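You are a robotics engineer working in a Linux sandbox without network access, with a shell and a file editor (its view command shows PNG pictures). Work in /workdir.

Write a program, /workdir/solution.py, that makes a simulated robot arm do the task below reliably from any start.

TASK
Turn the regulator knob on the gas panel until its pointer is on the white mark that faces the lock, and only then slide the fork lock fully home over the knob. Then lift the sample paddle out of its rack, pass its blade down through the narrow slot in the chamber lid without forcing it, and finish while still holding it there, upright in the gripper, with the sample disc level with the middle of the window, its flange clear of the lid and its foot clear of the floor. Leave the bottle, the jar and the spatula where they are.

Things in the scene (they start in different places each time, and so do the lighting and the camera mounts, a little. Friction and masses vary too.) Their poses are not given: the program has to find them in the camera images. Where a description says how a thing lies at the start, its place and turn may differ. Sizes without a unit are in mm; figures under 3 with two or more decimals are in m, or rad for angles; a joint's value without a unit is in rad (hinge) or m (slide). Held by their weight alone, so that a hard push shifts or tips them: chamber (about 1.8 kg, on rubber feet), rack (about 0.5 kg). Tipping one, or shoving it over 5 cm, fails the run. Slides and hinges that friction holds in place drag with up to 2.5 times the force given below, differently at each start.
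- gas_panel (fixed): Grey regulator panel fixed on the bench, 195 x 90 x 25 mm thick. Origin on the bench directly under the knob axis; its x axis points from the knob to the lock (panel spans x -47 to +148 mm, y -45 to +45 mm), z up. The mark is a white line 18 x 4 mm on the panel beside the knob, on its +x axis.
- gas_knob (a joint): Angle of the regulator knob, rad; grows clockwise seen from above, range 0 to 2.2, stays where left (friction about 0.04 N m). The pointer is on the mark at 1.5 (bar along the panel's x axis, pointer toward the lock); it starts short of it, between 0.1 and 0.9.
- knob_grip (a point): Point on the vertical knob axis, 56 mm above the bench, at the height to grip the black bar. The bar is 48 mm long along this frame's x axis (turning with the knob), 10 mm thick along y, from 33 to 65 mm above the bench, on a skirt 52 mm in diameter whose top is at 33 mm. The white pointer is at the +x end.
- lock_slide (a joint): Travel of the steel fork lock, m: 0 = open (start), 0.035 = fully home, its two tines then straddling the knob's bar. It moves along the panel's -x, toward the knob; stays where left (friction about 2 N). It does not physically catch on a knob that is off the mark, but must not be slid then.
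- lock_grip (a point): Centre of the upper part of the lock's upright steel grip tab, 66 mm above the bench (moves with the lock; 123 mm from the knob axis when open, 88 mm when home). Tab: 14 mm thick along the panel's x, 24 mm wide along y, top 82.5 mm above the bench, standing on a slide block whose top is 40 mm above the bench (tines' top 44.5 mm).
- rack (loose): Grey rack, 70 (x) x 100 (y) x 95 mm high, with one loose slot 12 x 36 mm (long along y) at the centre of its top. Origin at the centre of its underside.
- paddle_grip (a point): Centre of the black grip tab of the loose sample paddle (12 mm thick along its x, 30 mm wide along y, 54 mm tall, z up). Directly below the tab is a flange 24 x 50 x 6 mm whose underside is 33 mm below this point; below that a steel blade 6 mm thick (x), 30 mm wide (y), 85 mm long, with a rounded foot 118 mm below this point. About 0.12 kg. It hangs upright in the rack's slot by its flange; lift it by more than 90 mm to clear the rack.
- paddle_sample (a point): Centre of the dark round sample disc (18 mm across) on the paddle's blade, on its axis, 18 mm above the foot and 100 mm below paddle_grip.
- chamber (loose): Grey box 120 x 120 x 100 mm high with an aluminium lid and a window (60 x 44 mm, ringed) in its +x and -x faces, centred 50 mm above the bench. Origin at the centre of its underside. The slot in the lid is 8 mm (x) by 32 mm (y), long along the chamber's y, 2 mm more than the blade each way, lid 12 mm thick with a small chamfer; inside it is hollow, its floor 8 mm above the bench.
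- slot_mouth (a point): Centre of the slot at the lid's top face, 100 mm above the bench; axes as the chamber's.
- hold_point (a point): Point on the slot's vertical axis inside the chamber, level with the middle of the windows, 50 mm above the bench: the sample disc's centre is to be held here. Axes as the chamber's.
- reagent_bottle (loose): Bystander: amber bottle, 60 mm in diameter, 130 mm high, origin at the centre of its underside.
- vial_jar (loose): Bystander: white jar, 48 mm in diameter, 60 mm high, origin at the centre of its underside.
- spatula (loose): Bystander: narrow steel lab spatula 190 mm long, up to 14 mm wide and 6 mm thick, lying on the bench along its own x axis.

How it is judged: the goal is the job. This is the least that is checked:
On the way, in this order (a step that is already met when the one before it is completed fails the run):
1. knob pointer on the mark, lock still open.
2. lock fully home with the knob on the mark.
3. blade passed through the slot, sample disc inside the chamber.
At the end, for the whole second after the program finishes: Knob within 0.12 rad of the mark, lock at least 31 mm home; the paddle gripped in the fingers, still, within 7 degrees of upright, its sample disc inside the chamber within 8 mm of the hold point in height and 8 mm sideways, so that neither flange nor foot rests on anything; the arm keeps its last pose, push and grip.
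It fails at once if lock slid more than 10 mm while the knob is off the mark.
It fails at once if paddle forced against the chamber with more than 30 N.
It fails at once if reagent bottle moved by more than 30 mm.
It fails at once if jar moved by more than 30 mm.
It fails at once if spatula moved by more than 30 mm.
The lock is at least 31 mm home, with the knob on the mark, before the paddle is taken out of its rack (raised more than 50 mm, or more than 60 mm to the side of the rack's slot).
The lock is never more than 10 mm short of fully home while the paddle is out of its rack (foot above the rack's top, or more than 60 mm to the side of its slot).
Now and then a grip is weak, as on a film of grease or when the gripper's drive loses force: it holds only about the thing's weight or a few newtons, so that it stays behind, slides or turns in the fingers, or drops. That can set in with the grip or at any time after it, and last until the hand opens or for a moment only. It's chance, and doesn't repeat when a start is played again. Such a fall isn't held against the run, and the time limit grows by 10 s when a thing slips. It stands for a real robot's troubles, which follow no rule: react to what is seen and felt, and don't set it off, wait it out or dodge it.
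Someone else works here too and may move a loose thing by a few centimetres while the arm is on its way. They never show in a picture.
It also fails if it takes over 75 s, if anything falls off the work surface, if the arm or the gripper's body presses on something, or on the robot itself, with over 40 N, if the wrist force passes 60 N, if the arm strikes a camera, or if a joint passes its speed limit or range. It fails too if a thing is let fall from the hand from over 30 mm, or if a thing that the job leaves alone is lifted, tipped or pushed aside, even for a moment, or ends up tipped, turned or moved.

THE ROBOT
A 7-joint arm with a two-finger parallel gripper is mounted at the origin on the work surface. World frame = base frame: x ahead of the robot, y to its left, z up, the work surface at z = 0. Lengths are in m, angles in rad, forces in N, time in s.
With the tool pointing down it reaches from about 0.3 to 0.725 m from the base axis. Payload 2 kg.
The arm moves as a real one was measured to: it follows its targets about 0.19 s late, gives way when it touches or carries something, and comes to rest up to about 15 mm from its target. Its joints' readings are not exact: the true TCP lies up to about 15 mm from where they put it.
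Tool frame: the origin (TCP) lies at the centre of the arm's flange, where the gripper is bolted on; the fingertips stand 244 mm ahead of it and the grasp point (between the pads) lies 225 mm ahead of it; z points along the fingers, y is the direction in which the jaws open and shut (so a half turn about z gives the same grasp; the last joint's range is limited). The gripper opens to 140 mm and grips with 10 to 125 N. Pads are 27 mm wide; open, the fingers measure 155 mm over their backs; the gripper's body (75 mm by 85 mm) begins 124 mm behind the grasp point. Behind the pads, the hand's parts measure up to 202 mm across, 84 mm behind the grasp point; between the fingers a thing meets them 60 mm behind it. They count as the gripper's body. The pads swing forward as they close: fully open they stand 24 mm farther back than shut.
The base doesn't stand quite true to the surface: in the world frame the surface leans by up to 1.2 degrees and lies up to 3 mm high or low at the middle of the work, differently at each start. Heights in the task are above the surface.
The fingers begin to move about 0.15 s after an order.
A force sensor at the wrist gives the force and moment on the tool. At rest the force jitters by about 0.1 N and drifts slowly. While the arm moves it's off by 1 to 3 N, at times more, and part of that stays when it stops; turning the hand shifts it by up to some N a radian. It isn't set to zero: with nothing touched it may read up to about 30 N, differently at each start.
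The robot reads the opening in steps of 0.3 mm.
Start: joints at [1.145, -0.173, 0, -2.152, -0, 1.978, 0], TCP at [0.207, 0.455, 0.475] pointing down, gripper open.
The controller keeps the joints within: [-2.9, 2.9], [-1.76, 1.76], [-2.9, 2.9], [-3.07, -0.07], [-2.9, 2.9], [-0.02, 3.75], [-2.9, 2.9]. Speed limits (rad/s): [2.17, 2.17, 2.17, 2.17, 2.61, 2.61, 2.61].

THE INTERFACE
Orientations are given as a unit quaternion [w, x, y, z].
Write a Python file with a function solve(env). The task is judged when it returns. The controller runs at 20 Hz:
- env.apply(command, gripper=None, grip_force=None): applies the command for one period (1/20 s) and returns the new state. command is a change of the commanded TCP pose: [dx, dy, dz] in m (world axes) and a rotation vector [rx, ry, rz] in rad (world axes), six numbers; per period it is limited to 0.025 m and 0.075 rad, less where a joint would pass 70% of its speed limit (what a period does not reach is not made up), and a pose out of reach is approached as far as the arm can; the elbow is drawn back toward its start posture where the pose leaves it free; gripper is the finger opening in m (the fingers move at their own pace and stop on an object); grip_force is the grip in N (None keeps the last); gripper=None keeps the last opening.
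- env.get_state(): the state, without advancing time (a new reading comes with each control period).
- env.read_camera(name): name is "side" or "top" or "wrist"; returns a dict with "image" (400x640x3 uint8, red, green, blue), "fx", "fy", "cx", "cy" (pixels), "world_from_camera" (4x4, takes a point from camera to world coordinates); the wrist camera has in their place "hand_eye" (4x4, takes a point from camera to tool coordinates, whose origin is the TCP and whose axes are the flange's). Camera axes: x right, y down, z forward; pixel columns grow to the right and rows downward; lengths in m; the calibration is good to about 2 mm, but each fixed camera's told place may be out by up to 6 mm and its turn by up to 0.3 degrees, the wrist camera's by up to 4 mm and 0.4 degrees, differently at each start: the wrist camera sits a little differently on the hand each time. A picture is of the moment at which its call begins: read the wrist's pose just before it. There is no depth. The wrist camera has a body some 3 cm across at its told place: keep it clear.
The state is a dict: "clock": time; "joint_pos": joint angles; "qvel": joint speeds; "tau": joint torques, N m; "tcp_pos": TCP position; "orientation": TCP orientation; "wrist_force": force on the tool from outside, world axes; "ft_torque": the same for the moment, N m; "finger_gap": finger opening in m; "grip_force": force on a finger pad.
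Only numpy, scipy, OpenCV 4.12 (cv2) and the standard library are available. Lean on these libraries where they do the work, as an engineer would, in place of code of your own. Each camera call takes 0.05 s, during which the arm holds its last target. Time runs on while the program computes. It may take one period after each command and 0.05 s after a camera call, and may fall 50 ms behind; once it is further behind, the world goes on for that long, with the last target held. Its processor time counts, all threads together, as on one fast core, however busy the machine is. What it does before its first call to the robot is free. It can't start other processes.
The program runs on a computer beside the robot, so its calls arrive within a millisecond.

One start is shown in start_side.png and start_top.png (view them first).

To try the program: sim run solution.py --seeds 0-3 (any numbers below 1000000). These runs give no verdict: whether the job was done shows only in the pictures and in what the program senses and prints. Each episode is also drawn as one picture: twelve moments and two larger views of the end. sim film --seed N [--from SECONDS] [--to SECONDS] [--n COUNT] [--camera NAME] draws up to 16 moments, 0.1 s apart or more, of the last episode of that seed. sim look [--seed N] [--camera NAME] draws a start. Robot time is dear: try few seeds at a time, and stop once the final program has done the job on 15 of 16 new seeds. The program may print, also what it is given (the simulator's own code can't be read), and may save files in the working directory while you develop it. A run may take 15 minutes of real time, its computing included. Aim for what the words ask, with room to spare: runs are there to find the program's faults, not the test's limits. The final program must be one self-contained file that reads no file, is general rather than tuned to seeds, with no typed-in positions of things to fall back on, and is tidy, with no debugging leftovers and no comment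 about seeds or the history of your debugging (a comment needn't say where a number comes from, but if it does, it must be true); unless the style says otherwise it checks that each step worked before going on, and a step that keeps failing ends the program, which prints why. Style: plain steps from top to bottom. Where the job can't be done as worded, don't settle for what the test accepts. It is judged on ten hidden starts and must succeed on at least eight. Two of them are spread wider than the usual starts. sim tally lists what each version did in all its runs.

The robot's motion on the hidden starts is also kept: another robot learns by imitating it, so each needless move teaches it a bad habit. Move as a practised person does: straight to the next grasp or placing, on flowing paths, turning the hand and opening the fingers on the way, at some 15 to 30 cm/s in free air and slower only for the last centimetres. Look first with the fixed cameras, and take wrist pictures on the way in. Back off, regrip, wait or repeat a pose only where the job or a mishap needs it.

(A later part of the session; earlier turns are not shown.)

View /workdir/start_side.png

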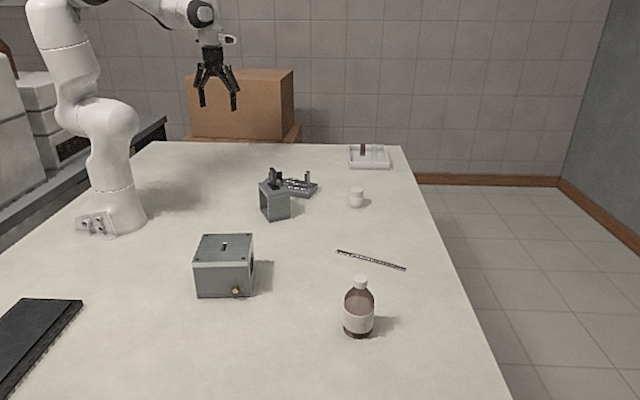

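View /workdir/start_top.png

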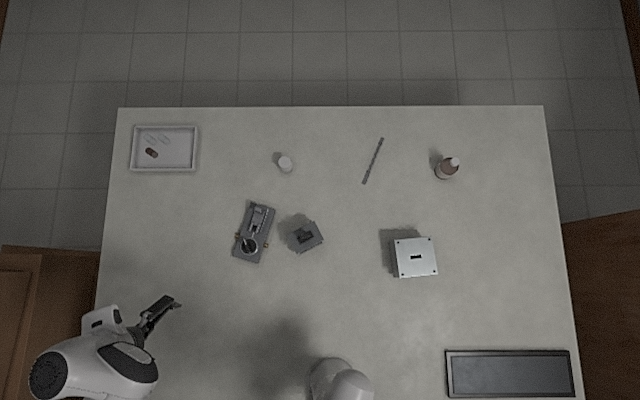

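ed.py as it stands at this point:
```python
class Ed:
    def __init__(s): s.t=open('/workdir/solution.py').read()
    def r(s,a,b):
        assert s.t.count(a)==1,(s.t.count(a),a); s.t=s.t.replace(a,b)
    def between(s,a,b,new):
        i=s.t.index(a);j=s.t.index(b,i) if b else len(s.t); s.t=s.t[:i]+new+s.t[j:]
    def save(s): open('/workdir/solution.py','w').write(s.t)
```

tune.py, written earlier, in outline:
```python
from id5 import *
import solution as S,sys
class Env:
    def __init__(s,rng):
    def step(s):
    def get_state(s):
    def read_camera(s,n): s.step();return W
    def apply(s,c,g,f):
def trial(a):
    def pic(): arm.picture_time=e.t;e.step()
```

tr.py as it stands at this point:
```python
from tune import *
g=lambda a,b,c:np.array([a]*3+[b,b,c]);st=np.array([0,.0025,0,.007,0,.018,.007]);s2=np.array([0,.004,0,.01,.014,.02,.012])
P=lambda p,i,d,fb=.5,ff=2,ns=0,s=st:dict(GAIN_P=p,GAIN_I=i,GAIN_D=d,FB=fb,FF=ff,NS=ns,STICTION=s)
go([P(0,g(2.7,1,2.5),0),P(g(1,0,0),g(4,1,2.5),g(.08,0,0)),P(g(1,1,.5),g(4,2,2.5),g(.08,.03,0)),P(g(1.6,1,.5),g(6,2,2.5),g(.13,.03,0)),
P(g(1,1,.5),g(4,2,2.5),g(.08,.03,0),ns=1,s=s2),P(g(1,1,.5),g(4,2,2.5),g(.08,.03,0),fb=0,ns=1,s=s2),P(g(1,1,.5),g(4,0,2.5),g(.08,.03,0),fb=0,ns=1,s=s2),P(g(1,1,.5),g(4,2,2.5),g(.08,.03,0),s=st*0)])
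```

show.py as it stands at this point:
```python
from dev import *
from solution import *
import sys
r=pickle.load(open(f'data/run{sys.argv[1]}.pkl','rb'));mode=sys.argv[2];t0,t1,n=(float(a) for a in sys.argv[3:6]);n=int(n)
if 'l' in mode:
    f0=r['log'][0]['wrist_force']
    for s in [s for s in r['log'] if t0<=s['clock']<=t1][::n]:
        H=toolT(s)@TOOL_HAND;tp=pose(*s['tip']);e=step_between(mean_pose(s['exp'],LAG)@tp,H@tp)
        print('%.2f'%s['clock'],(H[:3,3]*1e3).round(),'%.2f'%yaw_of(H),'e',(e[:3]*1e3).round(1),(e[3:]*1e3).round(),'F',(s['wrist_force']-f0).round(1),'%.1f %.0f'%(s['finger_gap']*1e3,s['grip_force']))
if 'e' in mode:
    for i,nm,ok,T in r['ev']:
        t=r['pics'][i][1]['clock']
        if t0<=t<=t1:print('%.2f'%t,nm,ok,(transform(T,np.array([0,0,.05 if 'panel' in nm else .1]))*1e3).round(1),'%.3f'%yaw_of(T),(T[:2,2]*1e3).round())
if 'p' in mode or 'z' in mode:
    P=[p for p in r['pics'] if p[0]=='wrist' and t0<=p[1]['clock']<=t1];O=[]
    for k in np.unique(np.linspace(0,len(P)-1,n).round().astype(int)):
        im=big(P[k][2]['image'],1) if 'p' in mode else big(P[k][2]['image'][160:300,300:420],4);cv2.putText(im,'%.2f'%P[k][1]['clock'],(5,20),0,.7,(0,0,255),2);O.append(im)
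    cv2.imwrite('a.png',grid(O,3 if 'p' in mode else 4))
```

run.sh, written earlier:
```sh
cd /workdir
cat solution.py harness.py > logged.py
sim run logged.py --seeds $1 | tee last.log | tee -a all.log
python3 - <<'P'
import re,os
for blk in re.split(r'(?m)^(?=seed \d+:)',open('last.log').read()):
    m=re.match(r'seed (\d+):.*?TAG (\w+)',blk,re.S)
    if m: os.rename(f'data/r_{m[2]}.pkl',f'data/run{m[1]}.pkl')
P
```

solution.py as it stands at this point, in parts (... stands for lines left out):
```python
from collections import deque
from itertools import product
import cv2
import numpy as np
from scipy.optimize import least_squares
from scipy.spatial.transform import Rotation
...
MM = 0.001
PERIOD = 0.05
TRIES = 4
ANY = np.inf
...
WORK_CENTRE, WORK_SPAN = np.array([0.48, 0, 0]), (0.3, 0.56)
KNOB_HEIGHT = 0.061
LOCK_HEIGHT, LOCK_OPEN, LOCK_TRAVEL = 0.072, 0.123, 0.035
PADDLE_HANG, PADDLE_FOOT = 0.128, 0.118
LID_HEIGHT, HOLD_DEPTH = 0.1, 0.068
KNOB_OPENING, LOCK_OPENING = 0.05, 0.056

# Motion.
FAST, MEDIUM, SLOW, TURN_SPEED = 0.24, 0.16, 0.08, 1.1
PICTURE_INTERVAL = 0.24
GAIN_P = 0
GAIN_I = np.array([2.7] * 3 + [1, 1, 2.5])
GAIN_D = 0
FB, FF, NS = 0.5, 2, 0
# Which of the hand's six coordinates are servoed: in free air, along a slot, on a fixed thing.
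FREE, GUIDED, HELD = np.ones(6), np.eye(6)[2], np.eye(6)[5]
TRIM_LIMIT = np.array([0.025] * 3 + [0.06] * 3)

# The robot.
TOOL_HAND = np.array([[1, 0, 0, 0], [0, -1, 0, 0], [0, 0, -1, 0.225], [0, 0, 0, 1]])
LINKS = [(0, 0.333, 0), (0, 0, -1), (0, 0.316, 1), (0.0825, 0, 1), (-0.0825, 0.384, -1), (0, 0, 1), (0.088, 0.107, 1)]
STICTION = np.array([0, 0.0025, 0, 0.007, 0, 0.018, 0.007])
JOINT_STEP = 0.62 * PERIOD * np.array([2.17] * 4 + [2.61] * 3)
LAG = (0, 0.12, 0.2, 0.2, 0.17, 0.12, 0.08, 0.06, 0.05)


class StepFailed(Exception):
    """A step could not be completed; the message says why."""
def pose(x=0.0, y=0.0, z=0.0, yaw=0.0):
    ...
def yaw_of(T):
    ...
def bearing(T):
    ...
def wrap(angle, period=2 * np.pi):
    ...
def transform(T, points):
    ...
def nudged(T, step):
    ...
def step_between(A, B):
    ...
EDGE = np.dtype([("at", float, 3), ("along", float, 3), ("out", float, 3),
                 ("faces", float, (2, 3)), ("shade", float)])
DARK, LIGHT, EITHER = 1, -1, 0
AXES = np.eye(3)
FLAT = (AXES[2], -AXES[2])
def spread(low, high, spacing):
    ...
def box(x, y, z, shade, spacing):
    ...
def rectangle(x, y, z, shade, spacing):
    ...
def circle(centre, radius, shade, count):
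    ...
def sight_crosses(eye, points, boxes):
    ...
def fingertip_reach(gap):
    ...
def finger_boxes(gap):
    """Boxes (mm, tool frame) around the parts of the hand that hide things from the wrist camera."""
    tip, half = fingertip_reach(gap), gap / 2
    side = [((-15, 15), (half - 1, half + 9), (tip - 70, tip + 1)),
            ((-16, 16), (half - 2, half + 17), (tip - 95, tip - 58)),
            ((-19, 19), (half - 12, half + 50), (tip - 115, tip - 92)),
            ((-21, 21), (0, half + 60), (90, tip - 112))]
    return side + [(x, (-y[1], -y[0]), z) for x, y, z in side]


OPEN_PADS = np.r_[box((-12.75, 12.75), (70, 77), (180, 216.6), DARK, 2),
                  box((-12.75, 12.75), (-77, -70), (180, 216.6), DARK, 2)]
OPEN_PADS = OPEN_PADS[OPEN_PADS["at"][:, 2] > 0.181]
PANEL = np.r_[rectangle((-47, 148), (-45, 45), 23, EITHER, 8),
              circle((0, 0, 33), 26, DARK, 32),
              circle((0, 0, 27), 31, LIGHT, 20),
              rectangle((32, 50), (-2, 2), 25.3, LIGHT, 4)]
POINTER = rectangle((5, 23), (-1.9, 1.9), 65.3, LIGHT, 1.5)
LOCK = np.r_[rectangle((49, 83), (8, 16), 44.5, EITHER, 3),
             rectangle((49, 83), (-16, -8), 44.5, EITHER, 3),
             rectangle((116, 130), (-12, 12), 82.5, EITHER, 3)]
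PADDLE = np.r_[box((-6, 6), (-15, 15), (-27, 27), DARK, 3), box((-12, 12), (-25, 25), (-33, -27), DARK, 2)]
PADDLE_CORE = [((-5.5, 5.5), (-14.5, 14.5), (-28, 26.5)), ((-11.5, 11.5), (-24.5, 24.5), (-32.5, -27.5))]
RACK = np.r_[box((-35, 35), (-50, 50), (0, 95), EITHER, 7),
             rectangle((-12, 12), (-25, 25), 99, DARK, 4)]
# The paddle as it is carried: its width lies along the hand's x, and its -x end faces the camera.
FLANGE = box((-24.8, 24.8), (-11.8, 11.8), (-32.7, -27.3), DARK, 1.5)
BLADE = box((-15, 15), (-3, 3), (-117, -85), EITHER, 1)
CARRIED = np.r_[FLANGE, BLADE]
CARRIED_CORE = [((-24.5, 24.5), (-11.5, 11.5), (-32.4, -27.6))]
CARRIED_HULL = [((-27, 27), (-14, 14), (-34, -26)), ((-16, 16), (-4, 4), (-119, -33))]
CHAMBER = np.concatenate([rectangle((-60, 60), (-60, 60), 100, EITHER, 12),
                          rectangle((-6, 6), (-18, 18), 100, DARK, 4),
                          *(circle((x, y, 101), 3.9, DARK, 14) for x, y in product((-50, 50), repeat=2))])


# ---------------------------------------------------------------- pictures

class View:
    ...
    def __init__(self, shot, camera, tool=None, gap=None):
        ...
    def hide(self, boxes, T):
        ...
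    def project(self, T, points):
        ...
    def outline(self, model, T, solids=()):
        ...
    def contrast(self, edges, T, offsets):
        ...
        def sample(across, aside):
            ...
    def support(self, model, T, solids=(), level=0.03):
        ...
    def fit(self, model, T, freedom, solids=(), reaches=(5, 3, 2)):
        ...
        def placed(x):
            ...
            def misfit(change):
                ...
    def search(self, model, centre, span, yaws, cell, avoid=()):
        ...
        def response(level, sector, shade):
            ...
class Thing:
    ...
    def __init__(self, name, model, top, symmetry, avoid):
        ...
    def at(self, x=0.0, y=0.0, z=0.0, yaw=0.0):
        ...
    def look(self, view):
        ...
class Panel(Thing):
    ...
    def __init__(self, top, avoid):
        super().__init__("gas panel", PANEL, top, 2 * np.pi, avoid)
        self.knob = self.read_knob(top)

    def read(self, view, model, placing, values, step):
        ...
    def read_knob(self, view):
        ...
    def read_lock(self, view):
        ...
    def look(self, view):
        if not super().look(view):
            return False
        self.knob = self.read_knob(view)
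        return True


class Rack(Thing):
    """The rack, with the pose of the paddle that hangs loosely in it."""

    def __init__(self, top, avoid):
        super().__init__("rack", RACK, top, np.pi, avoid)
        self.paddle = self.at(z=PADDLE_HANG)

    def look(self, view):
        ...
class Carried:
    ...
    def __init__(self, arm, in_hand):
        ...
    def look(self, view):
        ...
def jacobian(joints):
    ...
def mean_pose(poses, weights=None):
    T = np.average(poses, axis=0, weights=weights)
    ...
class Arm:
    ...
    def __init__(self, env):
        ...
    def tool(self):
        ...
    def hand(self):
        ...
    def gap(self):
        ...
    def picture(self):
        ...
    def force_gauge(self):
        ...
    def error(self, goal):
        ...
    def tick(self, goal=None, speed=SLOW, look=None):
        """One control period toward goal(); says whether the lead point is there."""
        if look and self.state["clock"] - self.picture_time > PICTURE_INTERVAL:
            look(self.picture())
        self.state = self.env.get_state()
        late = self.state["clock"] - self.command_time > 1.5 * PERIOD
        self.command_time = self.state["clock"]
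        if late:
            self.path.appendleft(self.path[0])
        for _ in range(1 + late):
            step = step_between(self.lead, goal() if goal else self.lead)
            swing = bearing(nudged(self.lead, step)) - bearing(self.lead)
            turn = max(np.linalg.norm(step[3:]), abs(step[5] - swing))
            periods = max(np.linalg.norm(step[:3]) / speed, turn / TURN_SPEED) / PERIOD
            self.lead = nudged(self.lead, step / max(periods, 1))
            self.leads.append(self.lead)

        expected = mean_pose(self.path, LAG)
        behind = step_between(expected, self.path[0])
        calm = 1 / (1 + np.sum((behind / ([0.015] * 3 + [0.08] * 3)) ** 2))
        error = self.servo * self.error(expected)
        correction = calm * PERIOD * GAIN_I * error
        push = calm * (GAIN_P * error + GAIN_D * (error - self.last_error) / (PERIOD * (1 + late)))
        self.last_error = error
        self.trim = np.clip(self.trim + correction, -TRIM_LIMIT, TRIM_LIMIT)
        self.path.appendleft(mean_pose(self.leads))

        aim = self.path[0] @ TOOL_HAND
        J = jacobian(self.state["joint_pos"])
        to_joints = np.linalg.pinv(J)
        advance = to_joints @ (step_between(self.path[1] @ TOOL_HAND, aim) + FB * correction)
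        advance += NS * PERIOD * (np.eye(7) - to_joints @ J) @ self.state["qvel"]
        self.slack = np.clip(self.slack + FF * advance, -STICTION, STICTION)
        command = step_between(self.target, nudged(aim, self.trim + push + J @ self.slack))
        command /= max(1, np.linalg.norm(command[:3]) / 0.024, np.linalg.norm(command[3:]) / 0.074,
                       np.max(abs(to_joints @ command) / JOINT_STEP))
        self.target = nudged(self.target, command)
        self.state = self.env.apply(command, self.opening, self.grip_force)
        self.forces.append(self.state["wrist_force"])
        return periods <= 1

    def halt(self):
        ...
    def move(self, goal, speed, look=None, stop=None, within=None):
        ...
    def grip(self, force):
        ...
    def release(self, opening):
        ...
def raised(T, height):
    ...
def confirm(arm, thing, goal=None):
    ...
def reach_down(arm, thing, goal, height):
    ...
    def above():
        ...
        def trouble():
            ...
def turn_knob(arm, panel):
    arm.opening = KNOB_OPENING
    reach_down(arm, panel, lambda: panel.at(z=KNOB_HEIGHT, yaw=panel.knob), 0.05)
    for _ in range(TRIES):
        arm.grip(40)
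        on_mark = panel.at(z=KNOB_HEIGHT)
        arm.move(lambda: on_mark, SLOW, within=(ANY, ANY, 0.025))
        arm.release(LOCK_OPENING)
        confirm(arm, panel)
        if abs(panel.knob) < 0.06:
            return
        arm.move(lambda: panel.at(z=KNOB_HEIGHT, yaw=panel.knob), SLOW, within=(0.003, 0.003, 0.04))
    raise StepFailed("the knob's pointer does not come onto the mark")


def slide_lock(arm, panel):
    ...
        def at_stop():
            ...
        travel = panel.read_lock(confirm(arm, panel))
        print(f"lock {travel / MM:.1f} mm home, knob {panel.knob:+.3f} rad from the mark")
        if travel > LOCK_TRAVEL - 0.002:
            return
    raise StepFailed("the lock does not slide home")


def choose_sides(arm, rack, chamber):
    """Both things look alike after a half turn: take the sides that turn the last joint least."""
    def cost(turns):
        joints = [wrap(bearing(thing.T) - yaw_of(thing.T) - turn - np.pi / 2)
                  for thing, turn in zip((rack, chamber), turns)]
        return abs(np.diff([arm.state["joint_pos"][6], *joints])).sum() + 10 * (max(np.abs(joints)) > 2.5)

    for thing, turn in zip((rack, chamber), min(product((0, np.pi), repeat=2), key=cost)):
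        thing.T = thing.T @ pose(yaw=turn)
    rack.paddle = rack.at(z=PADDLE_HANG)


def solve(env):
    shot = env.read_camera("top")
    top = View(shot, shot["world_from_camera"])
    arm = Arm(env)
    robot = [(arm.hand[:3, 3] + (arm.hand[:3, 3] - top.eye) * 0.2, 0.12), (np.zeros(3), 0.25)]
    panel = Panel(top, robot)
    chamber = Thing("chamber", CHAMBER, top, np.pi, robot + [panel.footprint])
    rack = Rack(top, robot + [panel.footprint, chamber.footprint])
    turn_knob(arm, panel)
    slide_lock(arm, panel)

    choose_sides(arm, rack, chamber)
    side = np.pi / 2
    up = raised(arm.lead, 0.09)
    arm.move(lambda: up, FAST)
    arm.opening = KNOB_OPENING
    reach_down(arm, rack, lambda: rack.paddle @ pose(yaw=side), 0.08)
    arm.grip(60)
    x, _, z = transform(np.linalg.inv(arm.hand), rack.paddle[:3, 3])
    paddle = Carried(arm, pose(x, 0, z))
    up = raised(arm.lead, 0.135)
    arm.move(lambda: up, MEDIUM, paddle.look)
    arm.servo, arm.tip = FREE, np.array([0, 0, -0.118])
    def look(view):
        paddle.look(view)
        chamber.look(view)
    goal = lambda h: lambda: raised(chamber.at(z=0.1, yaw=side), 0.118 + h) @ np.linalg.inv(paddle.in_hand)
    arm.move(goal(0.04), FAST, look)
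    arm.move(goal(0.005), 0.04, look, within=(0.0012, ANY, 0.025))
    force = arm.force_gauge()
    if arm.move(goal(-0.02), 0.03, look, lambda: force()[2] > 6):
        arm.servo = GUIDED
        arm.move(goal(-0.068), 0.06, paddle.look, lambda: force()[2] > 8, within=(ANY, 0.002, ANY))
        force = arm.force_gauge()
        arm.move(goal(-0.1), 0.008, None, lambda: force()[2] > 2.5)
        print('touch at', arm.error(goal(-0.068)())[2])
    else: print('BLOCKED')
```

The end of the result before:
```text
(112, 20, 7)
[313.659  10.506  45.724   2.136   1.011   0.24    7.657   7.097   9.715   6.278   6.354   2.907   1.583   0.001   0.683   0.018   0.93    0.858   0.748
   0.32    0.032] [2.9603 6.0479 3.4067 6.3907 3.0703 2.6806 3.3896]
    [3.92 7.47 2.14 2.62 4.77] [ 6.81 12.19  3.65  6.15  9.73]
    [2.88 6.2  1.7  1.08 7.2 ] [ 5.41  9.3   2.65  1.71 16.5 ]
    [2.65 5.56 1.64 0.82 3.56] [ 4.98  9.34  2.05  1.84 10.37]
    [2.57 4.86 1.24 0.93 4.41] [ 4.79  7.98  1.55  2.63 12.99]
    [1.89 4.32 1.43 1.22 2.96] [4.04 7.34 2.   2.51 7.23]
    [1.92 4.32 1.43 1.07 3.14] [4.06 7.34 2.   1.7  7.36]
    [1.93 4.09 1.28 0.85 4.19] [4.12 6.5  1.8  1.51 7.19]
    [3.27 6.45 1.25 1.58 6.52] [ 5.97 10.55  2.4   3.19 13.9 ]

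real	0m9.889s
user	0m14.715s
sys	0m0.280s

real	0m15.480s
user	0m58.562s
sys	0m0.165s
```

```bash
cd /workdir; python3 - <<'E'
from ed import Ed
e=Ed()
e.r("calm = 1 / (1 + np.sum((behind / ([0.015] * 3 + [0.08] * 3)) ** 2))","calm = 1 / (1 + (behind / ([CA] * 3 + [0.08] * 3)) ** 2)")
e.r("FB, FF, NS = 0.5, 2, 0","FB, FF, NS, CA = 0.5, 2, 0, .015");e.save()
E
cat > tr.py <<'E'
from tune import *
g=lambda a,b,c:np.array([a]*3+[b,b,c]);s2=np.array([0,.004,0,.01,.014,.02,.012]);s3=np.array([0,.007,0,.013,.016,.022,.012])
P=lambda p=g(1,1,.5),i=g(4,1,2.5),d=g(.08,.03,0),fb=0,ff=2,ns=1,s=s2,ca=.015:dict(GAIN_P=p,GAIN_I=i,GAIN_D=d,FB=fb,FF=ff,NS=ns,STICTION=s,CA=ca)
go([P(),P(ca=.03),P(ff=4),P(ff=1),P(ns=0),P(s=s3),P(p=g(1.5,1,.5),i=g(5,1,2.5),d=g(.14,.03,0)),P(p=g(1,2,.5),d=g(.12,.08,0)),P(p=g(1,1,.5),d=g(.12,.03,0)),P(p=g(1,1,.5),d=g(.12,.03,0),i=g(6,1,2.5))])
E
export OMP_NUM_THREADS=1 OPENBLAS_NUM_THREADS=1; python3 tr.py | grep '^   '
```

```text
    [2.24 2.68 1.32 1.07 4.34] [ 4.2   6.15  1.95  2.44 10.42]
    [2.44 2.7  1.4  0.93 4.1 ] [4.57 6.15 1.95 1.81 8.18]
    [2.28 2.67 1.42 1.   4.56] [ 4.25  6.02  2.1   2.21 12.1 ]
    [2.19 2.7  1.5  0.87 3.76] [4.15 6.05 2.3  1.3  6.91]
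    [2.31 2.67 1.5  0.86 5.81] [ 4.17  6.16  2.35  1.44 14.54]
    [2.04 3.6  1.32 1.11 5.33] [ 3.69  7.71  1.95  2.68 11.12]
    [1.85 2.33 1.16 0.9  4.53] [ 3.37  5.51  1.7   2.19 10.16]
    [2.12 2.12 1.46 0.87 2.96] [3.97 4.71 2.3  1.68 4.14]
    [2.06 2.53 1.37 1.07 4.3 ] [ 3.92  5.83  2.    2.51 10.33]
    [2.61 2.51 1.23 0.8  4.67] [ 4.69  5.85  1.55  2.26 10.3 ]
```

```bash
cd /workdir; python3 - <<'E'
from ed import Ed
e=Ed()
e.between("GAIN_P = 0","# Which of","""GAIN_P = np.array([1.2, 1.2, 1.2, 1.5, 1.5, 0.5])
GAIN_I = np.array([4.5, 4.5, 4.5, 1, 1, 2.5])
GAIN_D = np.array([0.11, 0.11, 0.11, 0.06, 0.06, 0])
""")
e.r("[CA]","[0.02]");e.r("(step_between(self.path[1] @ TOOL_HAND, aim) + FB * correction)","step_between(self.path[1] @ TOOL_HAND, aim)");e.r("NS * ","");e.r("FF * ","1.5 * ")
e.r("[0, 0.0025, 0, 0.007, 0, 0.018, 0.007]","[0, 0.004, 0, 0.01, 0.014, 0.02, 0.012]")
e.between("        self.knob = self.read_knob(top)","class Rack",'''        self.knob = self.find_pointer(top)

    def find_pointer(self, view):
        return max(np.arange(-0.7, 1.55, 0.06), key=lambda a: view.support(POINTER, self.T @ pose(yaw=a), level=0.15))

    def read_lock(self, view):
        return max(np.arange(-3, 40, 0.5) * MM, key=lambda d: view.support(LOCK, self.T @ pose(x=-d), level=0.15))

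    def look(self, view):
        if not super().look(view):
            return False
        knob = view.fit(POINTER, self.T @ pose(yaw=self.find_pointer(view)), (0.002, 0.002, 0, 0, 0, 0.2))
        if len(view.outline(POINTER, knob)) < 0.6 * len(POINTER) or view.support(POINTER, knob) < 0.7:
            return False
        self.knob = wrap(yaw_of(knob) - yaw_of(self.T))
        return True


''')
e.between("# The paddle as it is carried","CHAMBER = np",'''FLANGE = box((-11.8, 11.8), (-24.8, 24.8), (-32.7, -27.3), DARK, 1.5)
BLADE = box((-3, 3), (-15, 15), (-117, -85), EITHER, 1)
CARRIED = np.r_[FLANGE, BLADE]
CARRIED_CORE = [((-11.5, 11.5), (-24.5, 24.5), (-32.4, -27.6))]
CARRIED_HULL = [((-14, 14), (-27, 27), (-34, -26)), ((-5, 5), (-17, 17), (-119, -33))]
''')
e.r("    choose_sides(arm, rack, chamber)\n    side = np.pi / 2","    side = 0")
e.r("    arm.opening = KNOB_OPENING\n    reach_down(arm, rack","    arm.opening = LOCK_OPENING\n    reach_down(arm, rack")
e.r("within=(0.0012, ANY","within=(0.0015, ANY")
e.save()
E
bash run.sh 3,6,7; python3 show.py 3 l 0 30 4 | cut -c1-130; for s in 3 6 7; do python3 show.py $s z 12 19 8; cp a.png z$s.png; done; python3 -c "
import cv2,numpy as np
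cv2.imwrite('a.png',np.vstack([cv2.imread(f'z{s}.png')[a:a+340] for s in (3,6,7) for a in (60,620)]))"
```

View /workdir/a.png

```text
seed 3: stopped at 36.60 s: the program stopped with an error, or used up its computing time (36.6 s, 0.45 s of it while the program computed)
  peaks (forces smoothed over 0.04 s; joint_speed as a share of its limit): {'wrist_N': 29.49, 'joint_speed': 0.47}; upsets: ['chamber was moved 25 mm at 22.9 s']
  printed:
    Traceback (most recent call last):
      File "/workdir/logged.py", line 721, in solve
        _pk.dump(dict(log=E.log,pics=E.pics,ev=E.ev,he=E.arm.hand_eye),open(f'/workdir/data/r_{tag}.pkl','wb'))
        ~~~~~~~~^^^^^^^^^^^^^^^^^^^^^^^^^^^^^^^^^^^^^^^^^^^^^^^^^^^^^^^^^^^^^^^^^^^^^^^^^^^^^^^^^^^^^^^^^^^^^^^
    OSError: [Errno 27] File too large
    lock 36.5 mm home, knob +0.004 rad from the mark
    BLOCKED
    TAG 1443f2e1
seed 6: stopped at 29.32 s: the program stopped with an error, or used up its computing time (29.32 s, 0.42 s of it while the program computed)
  peaks (forces smoothed over 0.04 s; joint_speed as a share of its limit): {'wrist_N': 19.38, 'joint_speed': 0.41}
  printed:
    Traceback (most recent call last):
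      File "/workdir/logged.py", line 721, in solve
        _pk.dump(dict(log=E.log,pics=E.pics,ev=E.ev,he=E.arm.hand_eye),open(f'/workdir/data/r_{tag}.pkl','wb'))
        ~~~~~~~~^^^^^^^^^^^^^^^^^^^^^^^^^^^^^^^^^^^^^^^^^^^^^^^^^^^^^^^^^^^^^^^^^^^^^^^^^^^^^^^^^^^^^^^^^^^^^^^
    OSError: [Errno 27] File too large
    lock 36.0 mm home, knob +0.008 rad from the mark
    Traceback (most recent call last):
      File "/workdir/logged.py", line 714, in solve
        try: _solve(E)
             ~~~~~~^^^
      File "/workdir/logged.py", line 677, in solve
        reach_down(arm, rack, lambda: rack.paddle @ pose(yaw=side), 0.08)
        ~~~~~~~~~~^^^^^^^^^^^^^^^^^^^^^^^^^^^^^^^^^^^^^^^^^^^^^^^^^^^^^^^
      File "/workdir/logged.py", line 606, in reach_down
        raise StepFailed(f"the fingers do not get down to the {thing.name}")
    program.StepFailed: the fingers do not get down to the rack
    
    TAG 14ea6cbc
seed 7: ran (16.17 s, 0.47 s of it while the program computed)
  peaks (forces smoothed over 0.04 s; joint_speed as a share of its limit): {'wrist_N': 21.94, 'joint_speed': 0.29}
  printed:
    Traceback (most recent call last):
      File "/workdir/logged.py", line 714, in solve
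        try: _solve(E)
             ~~~~~~^^^
      File "/workdir/logged.py", line 670, in solve
        turn_knob(arm, panel)
        ~~~~~~~~~^^^^^^^^^^^^
      File "/workdir/logged.py", line 611, in turn_knob
        reach_down(arm, panel, lambda: panel.at(z=KNOB_HEIGHT, yaw=panel.knob), 0.05)
        ~~~~~~~~~~^^^^^^^^^^^^^^^^^^^^^^^^^^^^^^^^^^^^^^^^^^^^^^^^^^^^^^^^^^^^^^^^^^^
      File "/workdir/logged.py", line 606, in reach_down
        raise StepFailed(f"the fingers do not get down to the {thing.name}")
    program.StepFailed: the fingers do not get down to the gas panel
    
    TAG 128f4fa6
seed 3 drawn, picture: /workdir/pics/film_34_3.png
seed 6 drawn, picture: /workdir/pics/film_34_6.png
seed 7 drawn, picture: /workdir/pics/film_34_7.png
3 run
Traceback (most recent call last):
  File "/workdir/show.py", line 4, in <module>
    r=pickle.load(open(f'data/run{sys.argv[1]}.pkl','rb'));mode=sys.argv[2];t0,t1,n=(float(a) for a in sys.argv[3:6]);n=int(n)
_pickle.UnpicklingError: pickle data was truncated
Traceback (most recent call last):
  File "/workdir/show.py", line 4, in <module>
    r=pickle.load(open(f'data/run{sys.argv[1]}.pkl','rb'));mode=sys.argv[2];t0,t1,n=(float(a) for a in sys.argv[3:6]);n=int(n)
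_pickle.UnpicklingError: pickle data was truncated
Traceback (most recent call last):
  File "/workdir/show.py", line 4, in <module>
    r=pickle.load(open(f'data/run{sys.argv[1]}.pkl','rb'));mode=sys.argv[2];t0,t1,n=(float(a) for a in sys.argv[3:6]);n=int(n)
_pickle.UnpicklingError: pickle data was truncated
Traceback (most recent call last):
  File "<string>", line 3, in <module>
    cv2.imwrite('a.png',np.vstack([cv2.imread(f'z{s}.png')[a:a+340] for s in (3,6,7) for a in (60,620)]))
                        ~~~~~~~~~^^^^^^^^^^^^^^^^^^^^^^^^^^^^^^^^^^^^^^^^^^^^^^^^^^^^^^^^^^^^^^^^^^^^^^^
ValueError: all the input array dimensions except for the concatenation axis must match exactly, but along dimension 1, the array at index 0 has size 2000 and the array at index 4 has size 1920
```

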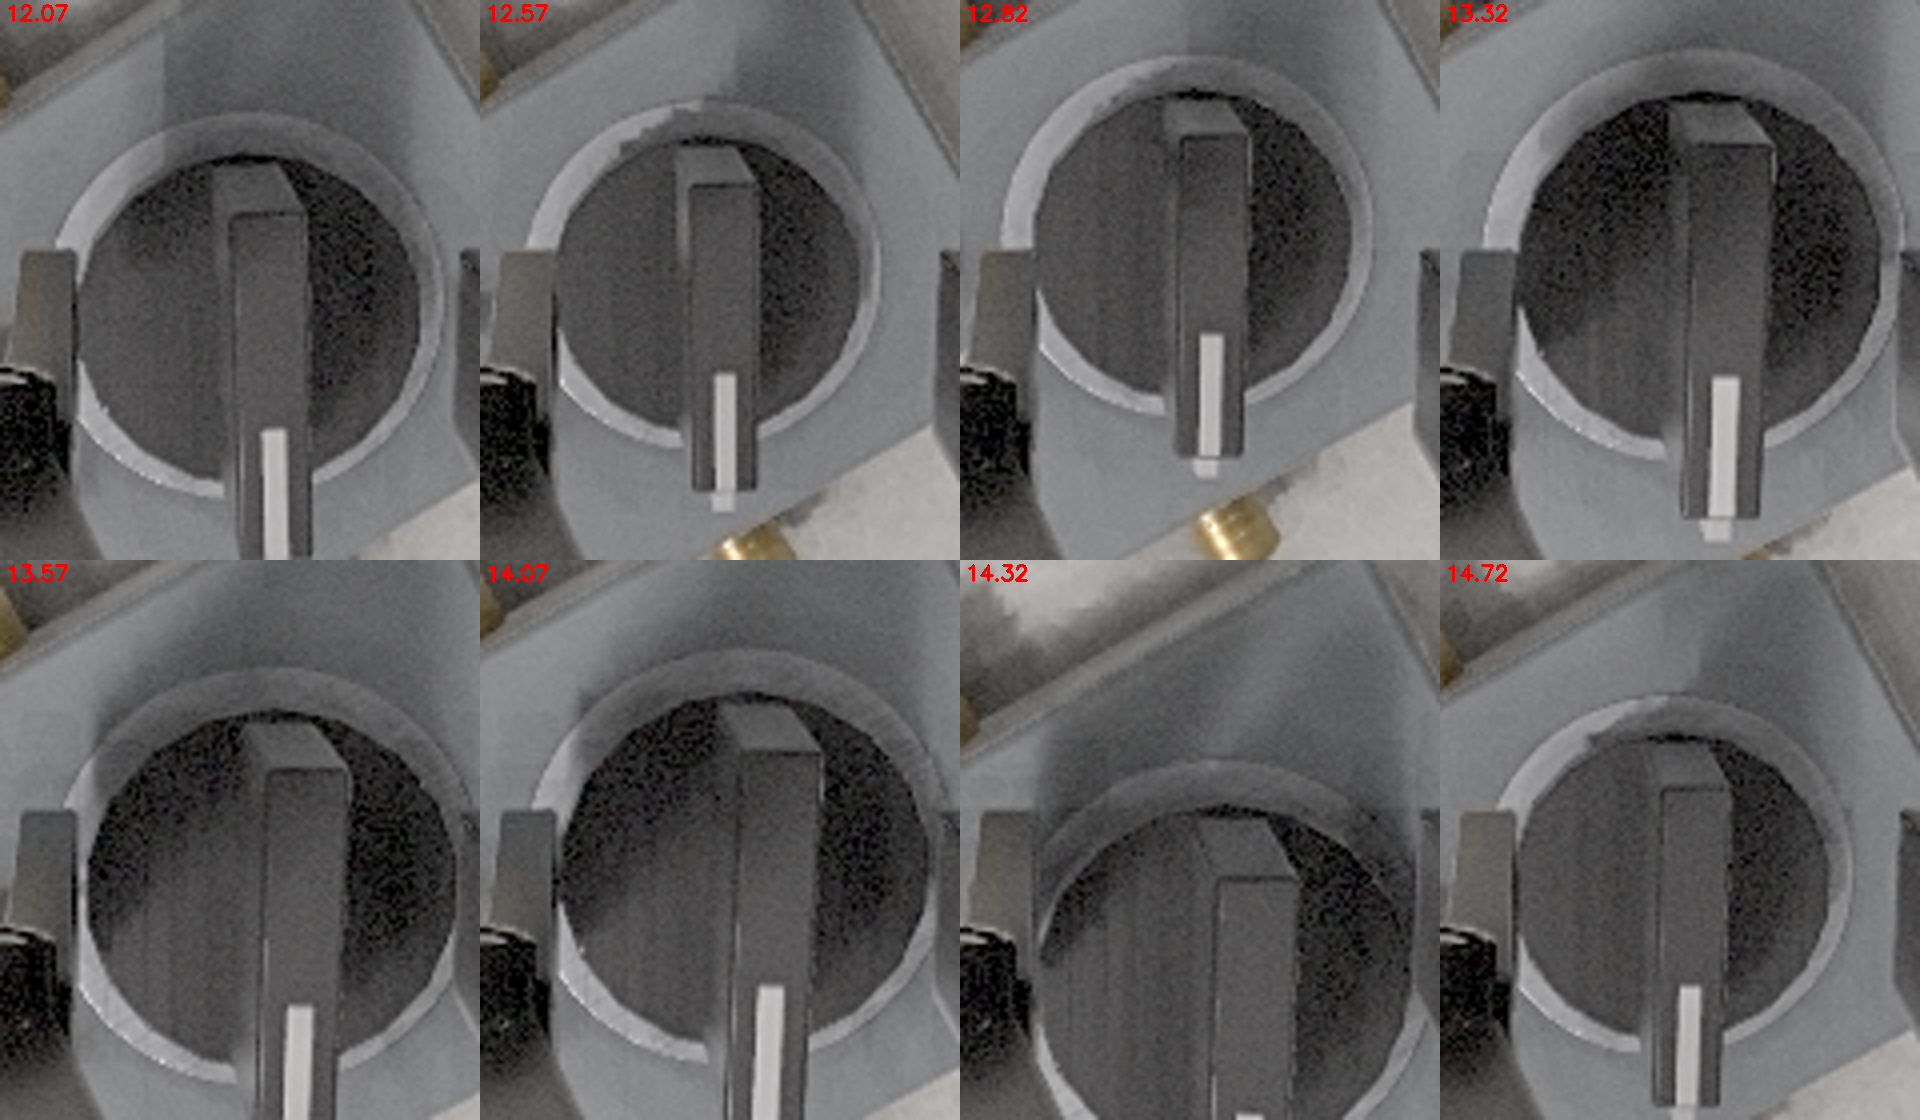

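```bash
cd /workdir; python3 show.py 7 l 0 6 1 | cut -c1-130; ls -la data/run*
```

```text
0.68 [207. 456. 251.] 1.14 e [-0.  0. -0.] [-0. -0.  0.] F [0. 0. 0.] 140.0 0
0.72 [207. 456. 251.] 1.14 e [-0.6  0.1  0.3] [0. 0. 1.] F [-0.7  0.2 -0.1] 140.0 0
0.78 [208. 455. 251.] 1.14 e [-1.7  0.2  0.9] [-0.  0.  2.] F [-0.9  0.1  0.1] 140.0 0
0.82 [210. 455. 250.] 1.14 e [-2.7  0.5  1.8] [1. 0. 4.] F [-0.9  0.4  0.5] 130.2 0
0.93 [219. 454. 247.] 1.12 e [-2.   1.7  2.7] [ 6. -0.  1.] F [-0.6 -0.2  0.6] 105.2 0
0.97 [226. 453. 244.] 1.11 e [-1.8  1.5  2.4] [6. 0. 1.] F [-1.3 -0.6  0.7] 92.6 0
1.02 [235. 450. 239.] 1.10 e [-1.7  0.5  1.8] [ 4. -1.  2.] F [-2.3 -1.1  0.6] 80.3 0
1.07 [246. 445. 234.] 1.08 e [-1.  -1.6  0.7] [ 0. -2.  2.] F [-1.8 -0.5 -1.4] 67.6 0
1.18 [269. 438. 221.] 1.04 e [ 1.9 -4.9 -2.4] [-3. -2.  1.] F [ 1.2 -0.6 -0.2] 50.2 0
1.23 [280. 435. 216.] 1.03 e [ 2.4 -5.9 -3.8] [-3. -2.  2.] F [ 2.2 -0.7 -1.9] 49.9 0
1.27 [290. 434. 211.] 1.01 e [ 2.5 -4.5 -3.5] [ 1. -4.  3.] F [ 1.1 -0.1 -0.7] 49.9 0
1.32 [302. 434. 208.] 0.99 e [ 2.3 -1.9 -1.5] [ 5. -9.  5.] F [-1.  -0.8  0.2] 49.9 0
1.43 [324. 432. 203.] 0.96 e [3.6 1.4 3.5] [  8. -14.   7.] F [ 1.7 -1.5 -1.1] 49.9 0
1.48 [334. 430. 201.] 0.94 e [3.1 0.9 5.5] [  5. -14.   9.] F [0.7 1.5 1.1] 49.9 0
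1.52 [343. 426. 197.] 0.93 e [ 1.3 -0.6  6.6] [  0. -12.  12.] F [-1.1 -0.3  2. ] 49.9 0
1.57 [353. 422. 192.] 0.91 e [-0.7 -2.1  6.7] [ -2. -10.  13.] F [-0.3 -3.1  0.8] 49.9 0
1.68 [374. 417. 180.] 0.86 e [-0.2 -2.1  3.8] [ 6. -7.  5.] F [-1.3 -3.3  0.7] 49.9 0
1.73 [384. 416. 173.] 0.84 e [-0.2 -1.4  2.2] [ 8. -6.  4.] F [-0.9 -2.7  1.4] 49.9 0
1.77 [394. 414. 168.] 0.82 e [-1.  -0.3  1.3] [ 9. -4.  5.] F [ 0.4 -2.5  0.8] 49.9 0
1.82 [405. 411. 162.] 0.80 e [-2.2 -0.4  1.1] [ 6. -2.  7.] F [-0.8 -1.7  0.6] 49.9 0
1.93 [427. 405. 153.] 0.76 e [-1.  -2.4  1.4] [ 0. -2.  7.] F [ 1.9  0.7 -2.4] 49.9 0
1.98 [437. 401. 149.] 0.74 e [-0.5 -3.4  1.8] [-1. -2.  8.] F [ 2.3 -0.7 -1.4] 49.9 0
2.02 [448. 400. 145.] 0.72 e [-0.7 -2.1  2.7] [ 3. -4.  6.] F [ 1.9 -1.3  0. ] 49.9 0
2.08 [459. 399. 140.] 0.69 e [-1.3  0.   3.7] [ 8. -5.  4.] F [ 1.9 -1.2  0.2] 49.9 0
2.17 [479. 395. 130.] 0.65 e [-0.6  1.3  3. ] [ 9. -4. -0.] F [ 0.9 -0.8 -1.2] 49.9 0
2.23 [487. 392. 125.] 0.63 e [-0.  -0.1  1.6] [ 5. -3. -0.] F [ 0.1 -1.4 -0. ] 49.9 0
2.27 [495. 388. 119.] 0.62 e [ 0.5 -2.3  0.2] [-1. -2. -2.] F [-0.2 -0.2  0.3] 49.9 0
2.33 [501. 385. 113.] 0.61 e [ 1.  -3.6 -1. ] [-4. -1. -3.] F [ 0.9 -0.7 -0.8] 49.9 0
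2.42 [509. 385. 103.] 0.59 e [ 2.7 -1.9 -3.3] [-1. -1. -6.] F [ 1.1 -0.6 -0.1] 49.9 0
2.48 [510. 386.  99.] 0.59 e [ 2.3  0.1 -4.1] [-0. -0. -6.] F [ 1.9 -0.5  0.7] 49.9 0
2.52 [509. 388.  94.] 0.59 e [ 0.6  1.7 -4.8] [-2.  2. -4.] F [ 0.5 -0.5  0.2] 49.9 0
2.58 [507. 388.  89.] 0.59 e [-2.   2.8 -5.1] [-4.  6. -2.] F [-1.1 -0.5  0.5] 49.9 0
2.67 [506. 388.  81.] 0.60 e [-3.3  3.1 -5.3] [-5.  7. -4.] F [-0.8 -0.3  0.2] 49.9 0
2.73 [506. 387.  78.] 0.60 e [-2.1  2.4 -4.6] [-5.  6. -6.] F [ 0.9 -1.3 -0.3] 49.9 0
2.77 [509. 387.  76.] 0.60 e [ 0.8  1.9 -3.3] [-2.  2. -7.] F [ 1.3 -0.6  0.3] 49.9 0
2.83 [511. 386.  73.] 0.61 e [ 3.2  1.1 -2.1] [ 0.  0. -8.] F [ 1.1 -1.1 -0.1] 49.9 0
2.92 [509. 384.  67.] 0.62 e [ 2.3 -0.3 -2.5] [ -0.   4. -10.] F [-0.1 -1.2 -0.2] 49.9 0
2.98 [506. 383.  64.] 0.62 e [-0.5 -0.5 -3.6] [ -2.   8. -10.] F [-0.5 -1.7 -0.4] 49.9 0
3.02 [503. 384.  62.] 0.62 e [-3.1  0.3 -4.6] [-2. 11. -9.] F [-0.8 -1.5 -1.3] 49.9 0
3.08 [501. 385.  61.] 0.63 e [-3.9  1.8 -4.3] [-2. 11. -8.] F [-0.4 -0.7 -2.3] 49.9 0
3.17 [506. 387.  63.] 0.63 e [ 0.8  3.8 -1. ] [ 2.  0. -4.] F [ 0.7 -0.7 -0.3] 49.9 0
3.23 [509. 387.  65.] 0.63 e [4.  3.4 0.8] [ 3. -4. -3.] F [ 0.5 -0.2  1.2] 49.9 0
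3.27 [510. 385.  66.] 0.63 e [5.8 2.  1.5] [ 4. -5. -5.] F [ 2.  -1.2  0.8] 49.9 0
3.33 [510. 384.  66.] 0.63 e [5.5 0.1 0.9] [ 3. -3. -6.] F [ 1.4 -1.   0.9] 49.9 0
3.42 [503. 382.  62.] 0.63 e [-0.8 -1.7 -2.8] [-1.  6. -2.] F [-0.3 -1.1  0.7] 49.9 0
3.48 [500. 383.  61.] 0.64 e [-3.9 -0.9 -4.2] [-2. 10.  2.] F [-1.4 -1.1 -1.7] 49.9 0
3.52 [499. 384.  61.] 0.64 e [-4.7  0.8 -4.1] [-2.  9.  7.] F [-1.2 -0.4 -0.5] 49.9 0
3.58 [501. 386.  63.] 0.64 e [-2.7  2.2 -2.3] [-1.  4. 10.] F [-1.6  1.2 -1.6] 49.9 0
3.67 [509. 386.  69.] 0.64 e [5.2 2.6 3.2] [ 4. -8.  8.] F [0.5 0.1 0.1] 49.9 0
3.73 [512. 384.  70.] 0.64 e [7.9 0.9 4.8] [  5. -11.   4.] F [ 0.4 -1.2  1.1] 49.9 0
3.77 [511. 382.  70.] 0.64 e [ 7.7 -1.4  4.3] [ 4. -9.  1.] F [ 2.3 -1.2  1.2] 49.9 0
3.83 [508. 380.  67.] 0.64 e [ 4.  -3.3  1.6] [ 1. -3.  1.] F [ 1.5 -1.5  0.7] 49.9 0
3.92 [497. 381.  61.] 0.64 e [-6.6 -2.3 -4.7] [-5. 11.  7.] F [-1.9 -3.  -0.6] 49.9 0
3.98 [494. 383.  60.] 0.65 e [-9.5  0.1 -5.5] [-6. 13. 10.] F [-0.6 -0.2 -2. ] 49.9 0
4.03 [495. 386.  62.] 0.65 e [-8.4  2.4 -3.8] [-4.  9. 13.] F [-1.8  0.6 -3. ] 49.9 0
4.08 [501. 387.  66.] 0.65 e [-3.2  4.1  0.4] [ 1. -0. 12.] F [-1.1  1.1 -1.6] 49.9 0
4.17 [513. 385.  74.] 0.64 e [8.9 1.9 7.4] [  8. -15.   0.] F [ 0.8 -1.2  2.2] 49.9 0
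4.22 [515. 382.  74.] 0.63 e [11.5 -1.5  7.6] [  8. -15.  -7.] F [ 2.5 -1.5  2.1] 49.9 0
4.28 [514. 378.  71.] 0.63 e [10.1 -5.   5. ] [  5. -10. -10.] F [ 3.8 -2.5  1.4] 49.9 0
4.33 [508. 376.  66.] 0.63 e [ 3.9 -7.  -0.1] [-1.  0. -9.] F [ 1.  -2.6  0.6] 49.9 0
4.42 [495. 380.  60.] 0.64 e [-8.7 -3.4 -6.7] [-11.  11.   2.] F [ 2.1 -5.6  4. ] 49.9 2
4.47 [494. 384.  61.] 0.64 e [-10.1   0.5  -5.3] [-10.   8.   3.] F [-0.5 -0.4 -1.8] 49.9 0
4.53 [495. 388.  64.] 0.64 e [-8.8  4.9 -2.4] [-5.  3.  7.] F [-3.5  1.7 -1.5] 49.9 0
4.58 [500. 391.  69.] 0.64 e [-3.8  7.5  2.1] [ 1. -5.  5.] F [-1.3  2.2  1.4] 49.9 0
4.67 [510. 386.  73.] 0.63 e [6.6 2.5 6.5] [  7. -14.  -8.] F [-0.8 -1.2  1.1] 49.9 0
4.72 [513. 380.  72.] 0.63 e [ 9.2 -3.3  5.2] [  5. -12. -13.] F [ 2.9 -2.   2.8] 49.9 0
4.78 [512. 374.  69.] 0.62 e [ 8.  -8.7  1.7] [  0.  -5. -18.] F [ 2.4 -2.2  0.8] 49.9 0
4.83 [507. 372.  64.] 0.62 e [  3.  -10.7  -2.7] [ -5.   3. -17.] F [ 0.3 -3.7 -1.5] 49.9 0
4.92 [496. 383.  62.] 0.64 e [-8.1 -0.  -5.4] [-4. 11. -1.] F [-0.7 -1.9 -0.9] 49.9 0
4.97 [493. 391.  64.] 0.65 e [-11.    8.3  -3.2] [1. 8. 6.] F [-1.3  1.7 -0.4] 49.9 0
5.03 [494. 397.  68.] 0.65 e [-9.8 14.3  0.4] [ 6.  1. 12.] F [-2.7  3.4  0.8] 49.9 0
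5.08 [499. 397.  71.] 0.65 e [-4.6 14.7  4. ] [ 9. -8. 11.] F [-1.7  5.3  2.8] 49.9 0
5.17 [512. 379.  71.] 0.64 e [ 8.5 -3.5  3.8] [  1. -12.  -4.] F [ 2.6 -2.5  0.1] 49.9 0
5.22 [515. 370.  68.] 0.63 e [ 11.3 -13.3   0.8] [  0.  -5. -13.] F [-8.1 12.3 10.2] 49.9 11
5.28 [512. 370.  67.] 0.63 e [  8.1 -12.5  -0.5] [  7.   4. -14.] F [ 1.6 -2.9  0.6] 49.9 0
5.33 [508. 372.  65.] 0.63 e [ 2.9 -8.9 -2.3] [ 6.  8. -9.] F [-0.1 -4.5 -2.1] 49.9 0
5.42 [503. 384.  68.] 0.66 e [-6.6  8.1 -1.1] [ 3.  0. 18.] F [-0.9  1.3 -0.5] 49.9 0
5.47 [504. 388.  70.] 0.67 e [-7.8 13.9  0.2] [ 2. -7. 27.] F [-1.7  2.8 -0.2] 49.9 0
5.53 [506. 388.  72.] 0.67 e [-6.3 15.4  0.8] [  2. -12.  28.] F [-1.8  4.5  1.4] 49.9 0
5.58 [511. 381.  74.] 0.66 e [-3.2 10.   0.3] [ -2. -10.  23.] F [-0.7  3.3 -1.2] 49.9 0
5.67 [517. 365.  76.] 0.64 e [ 1.6 -4.8 -3.3] [ 4.  9. -3.] F [ -1.2  13.7 -12.5] 49.9 7
5.72 [516. 365.  76.] 0.63 e [ 1.3 -4.5 -6.7] [11. 15. -6.] F [-1.7  8.6 -7.9] 49.9 5
5.78 [516. 366.  77.] 0.64 e [ 0.7 -3.3 -9.5] [11. 14. -3.] F [-1.3 -0.8 -2.3] 49.9 0
5.83 [517. 367.  81.] 0.65 e [ 1.8 -2.9 -9.4] [1. 7. 5.] F [-2.7 -0.9 -2.7] 49.9 1
5.92 [519. 370.  98.] 0.65 e [ 4.2 -0.1 -1. ] [-11.  -6.  14.] F [-0.6 -0.4 -1.8] 49.9 0
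5.97 [520. 371. 107.] 0.66 e [5.2 1.2 4.8] [-10. -11.  15.] F [-0.6 -0.2  0.9] 49.9 0
-rw-r--r-- 1 agent agent 48741588 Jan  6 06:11 data/run0.pkl
-rw-r--r-- 1 agent agent 52591873 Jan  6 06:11 data/run1.pkl
-rw-r--r-- 1 agent agent 44118731 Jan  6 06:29 data/run2.pkl
-rw-r--r-- 1 agent agent 67108864 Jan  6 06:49 data/run3.pkl
-rw-r--r-- 1 agent agent 51118955 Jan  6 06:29 data/run4.pkl
-rw-r--r-- 1 agent agent 43392407 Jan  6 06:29 data/run5.pkl
-rw-r--r-- 1 agent agent 67108864 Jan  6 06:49 data/run6.pkl
-rw-r--r-- 1 agent agent 47885369 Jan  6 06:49 data/run7.pkl
```

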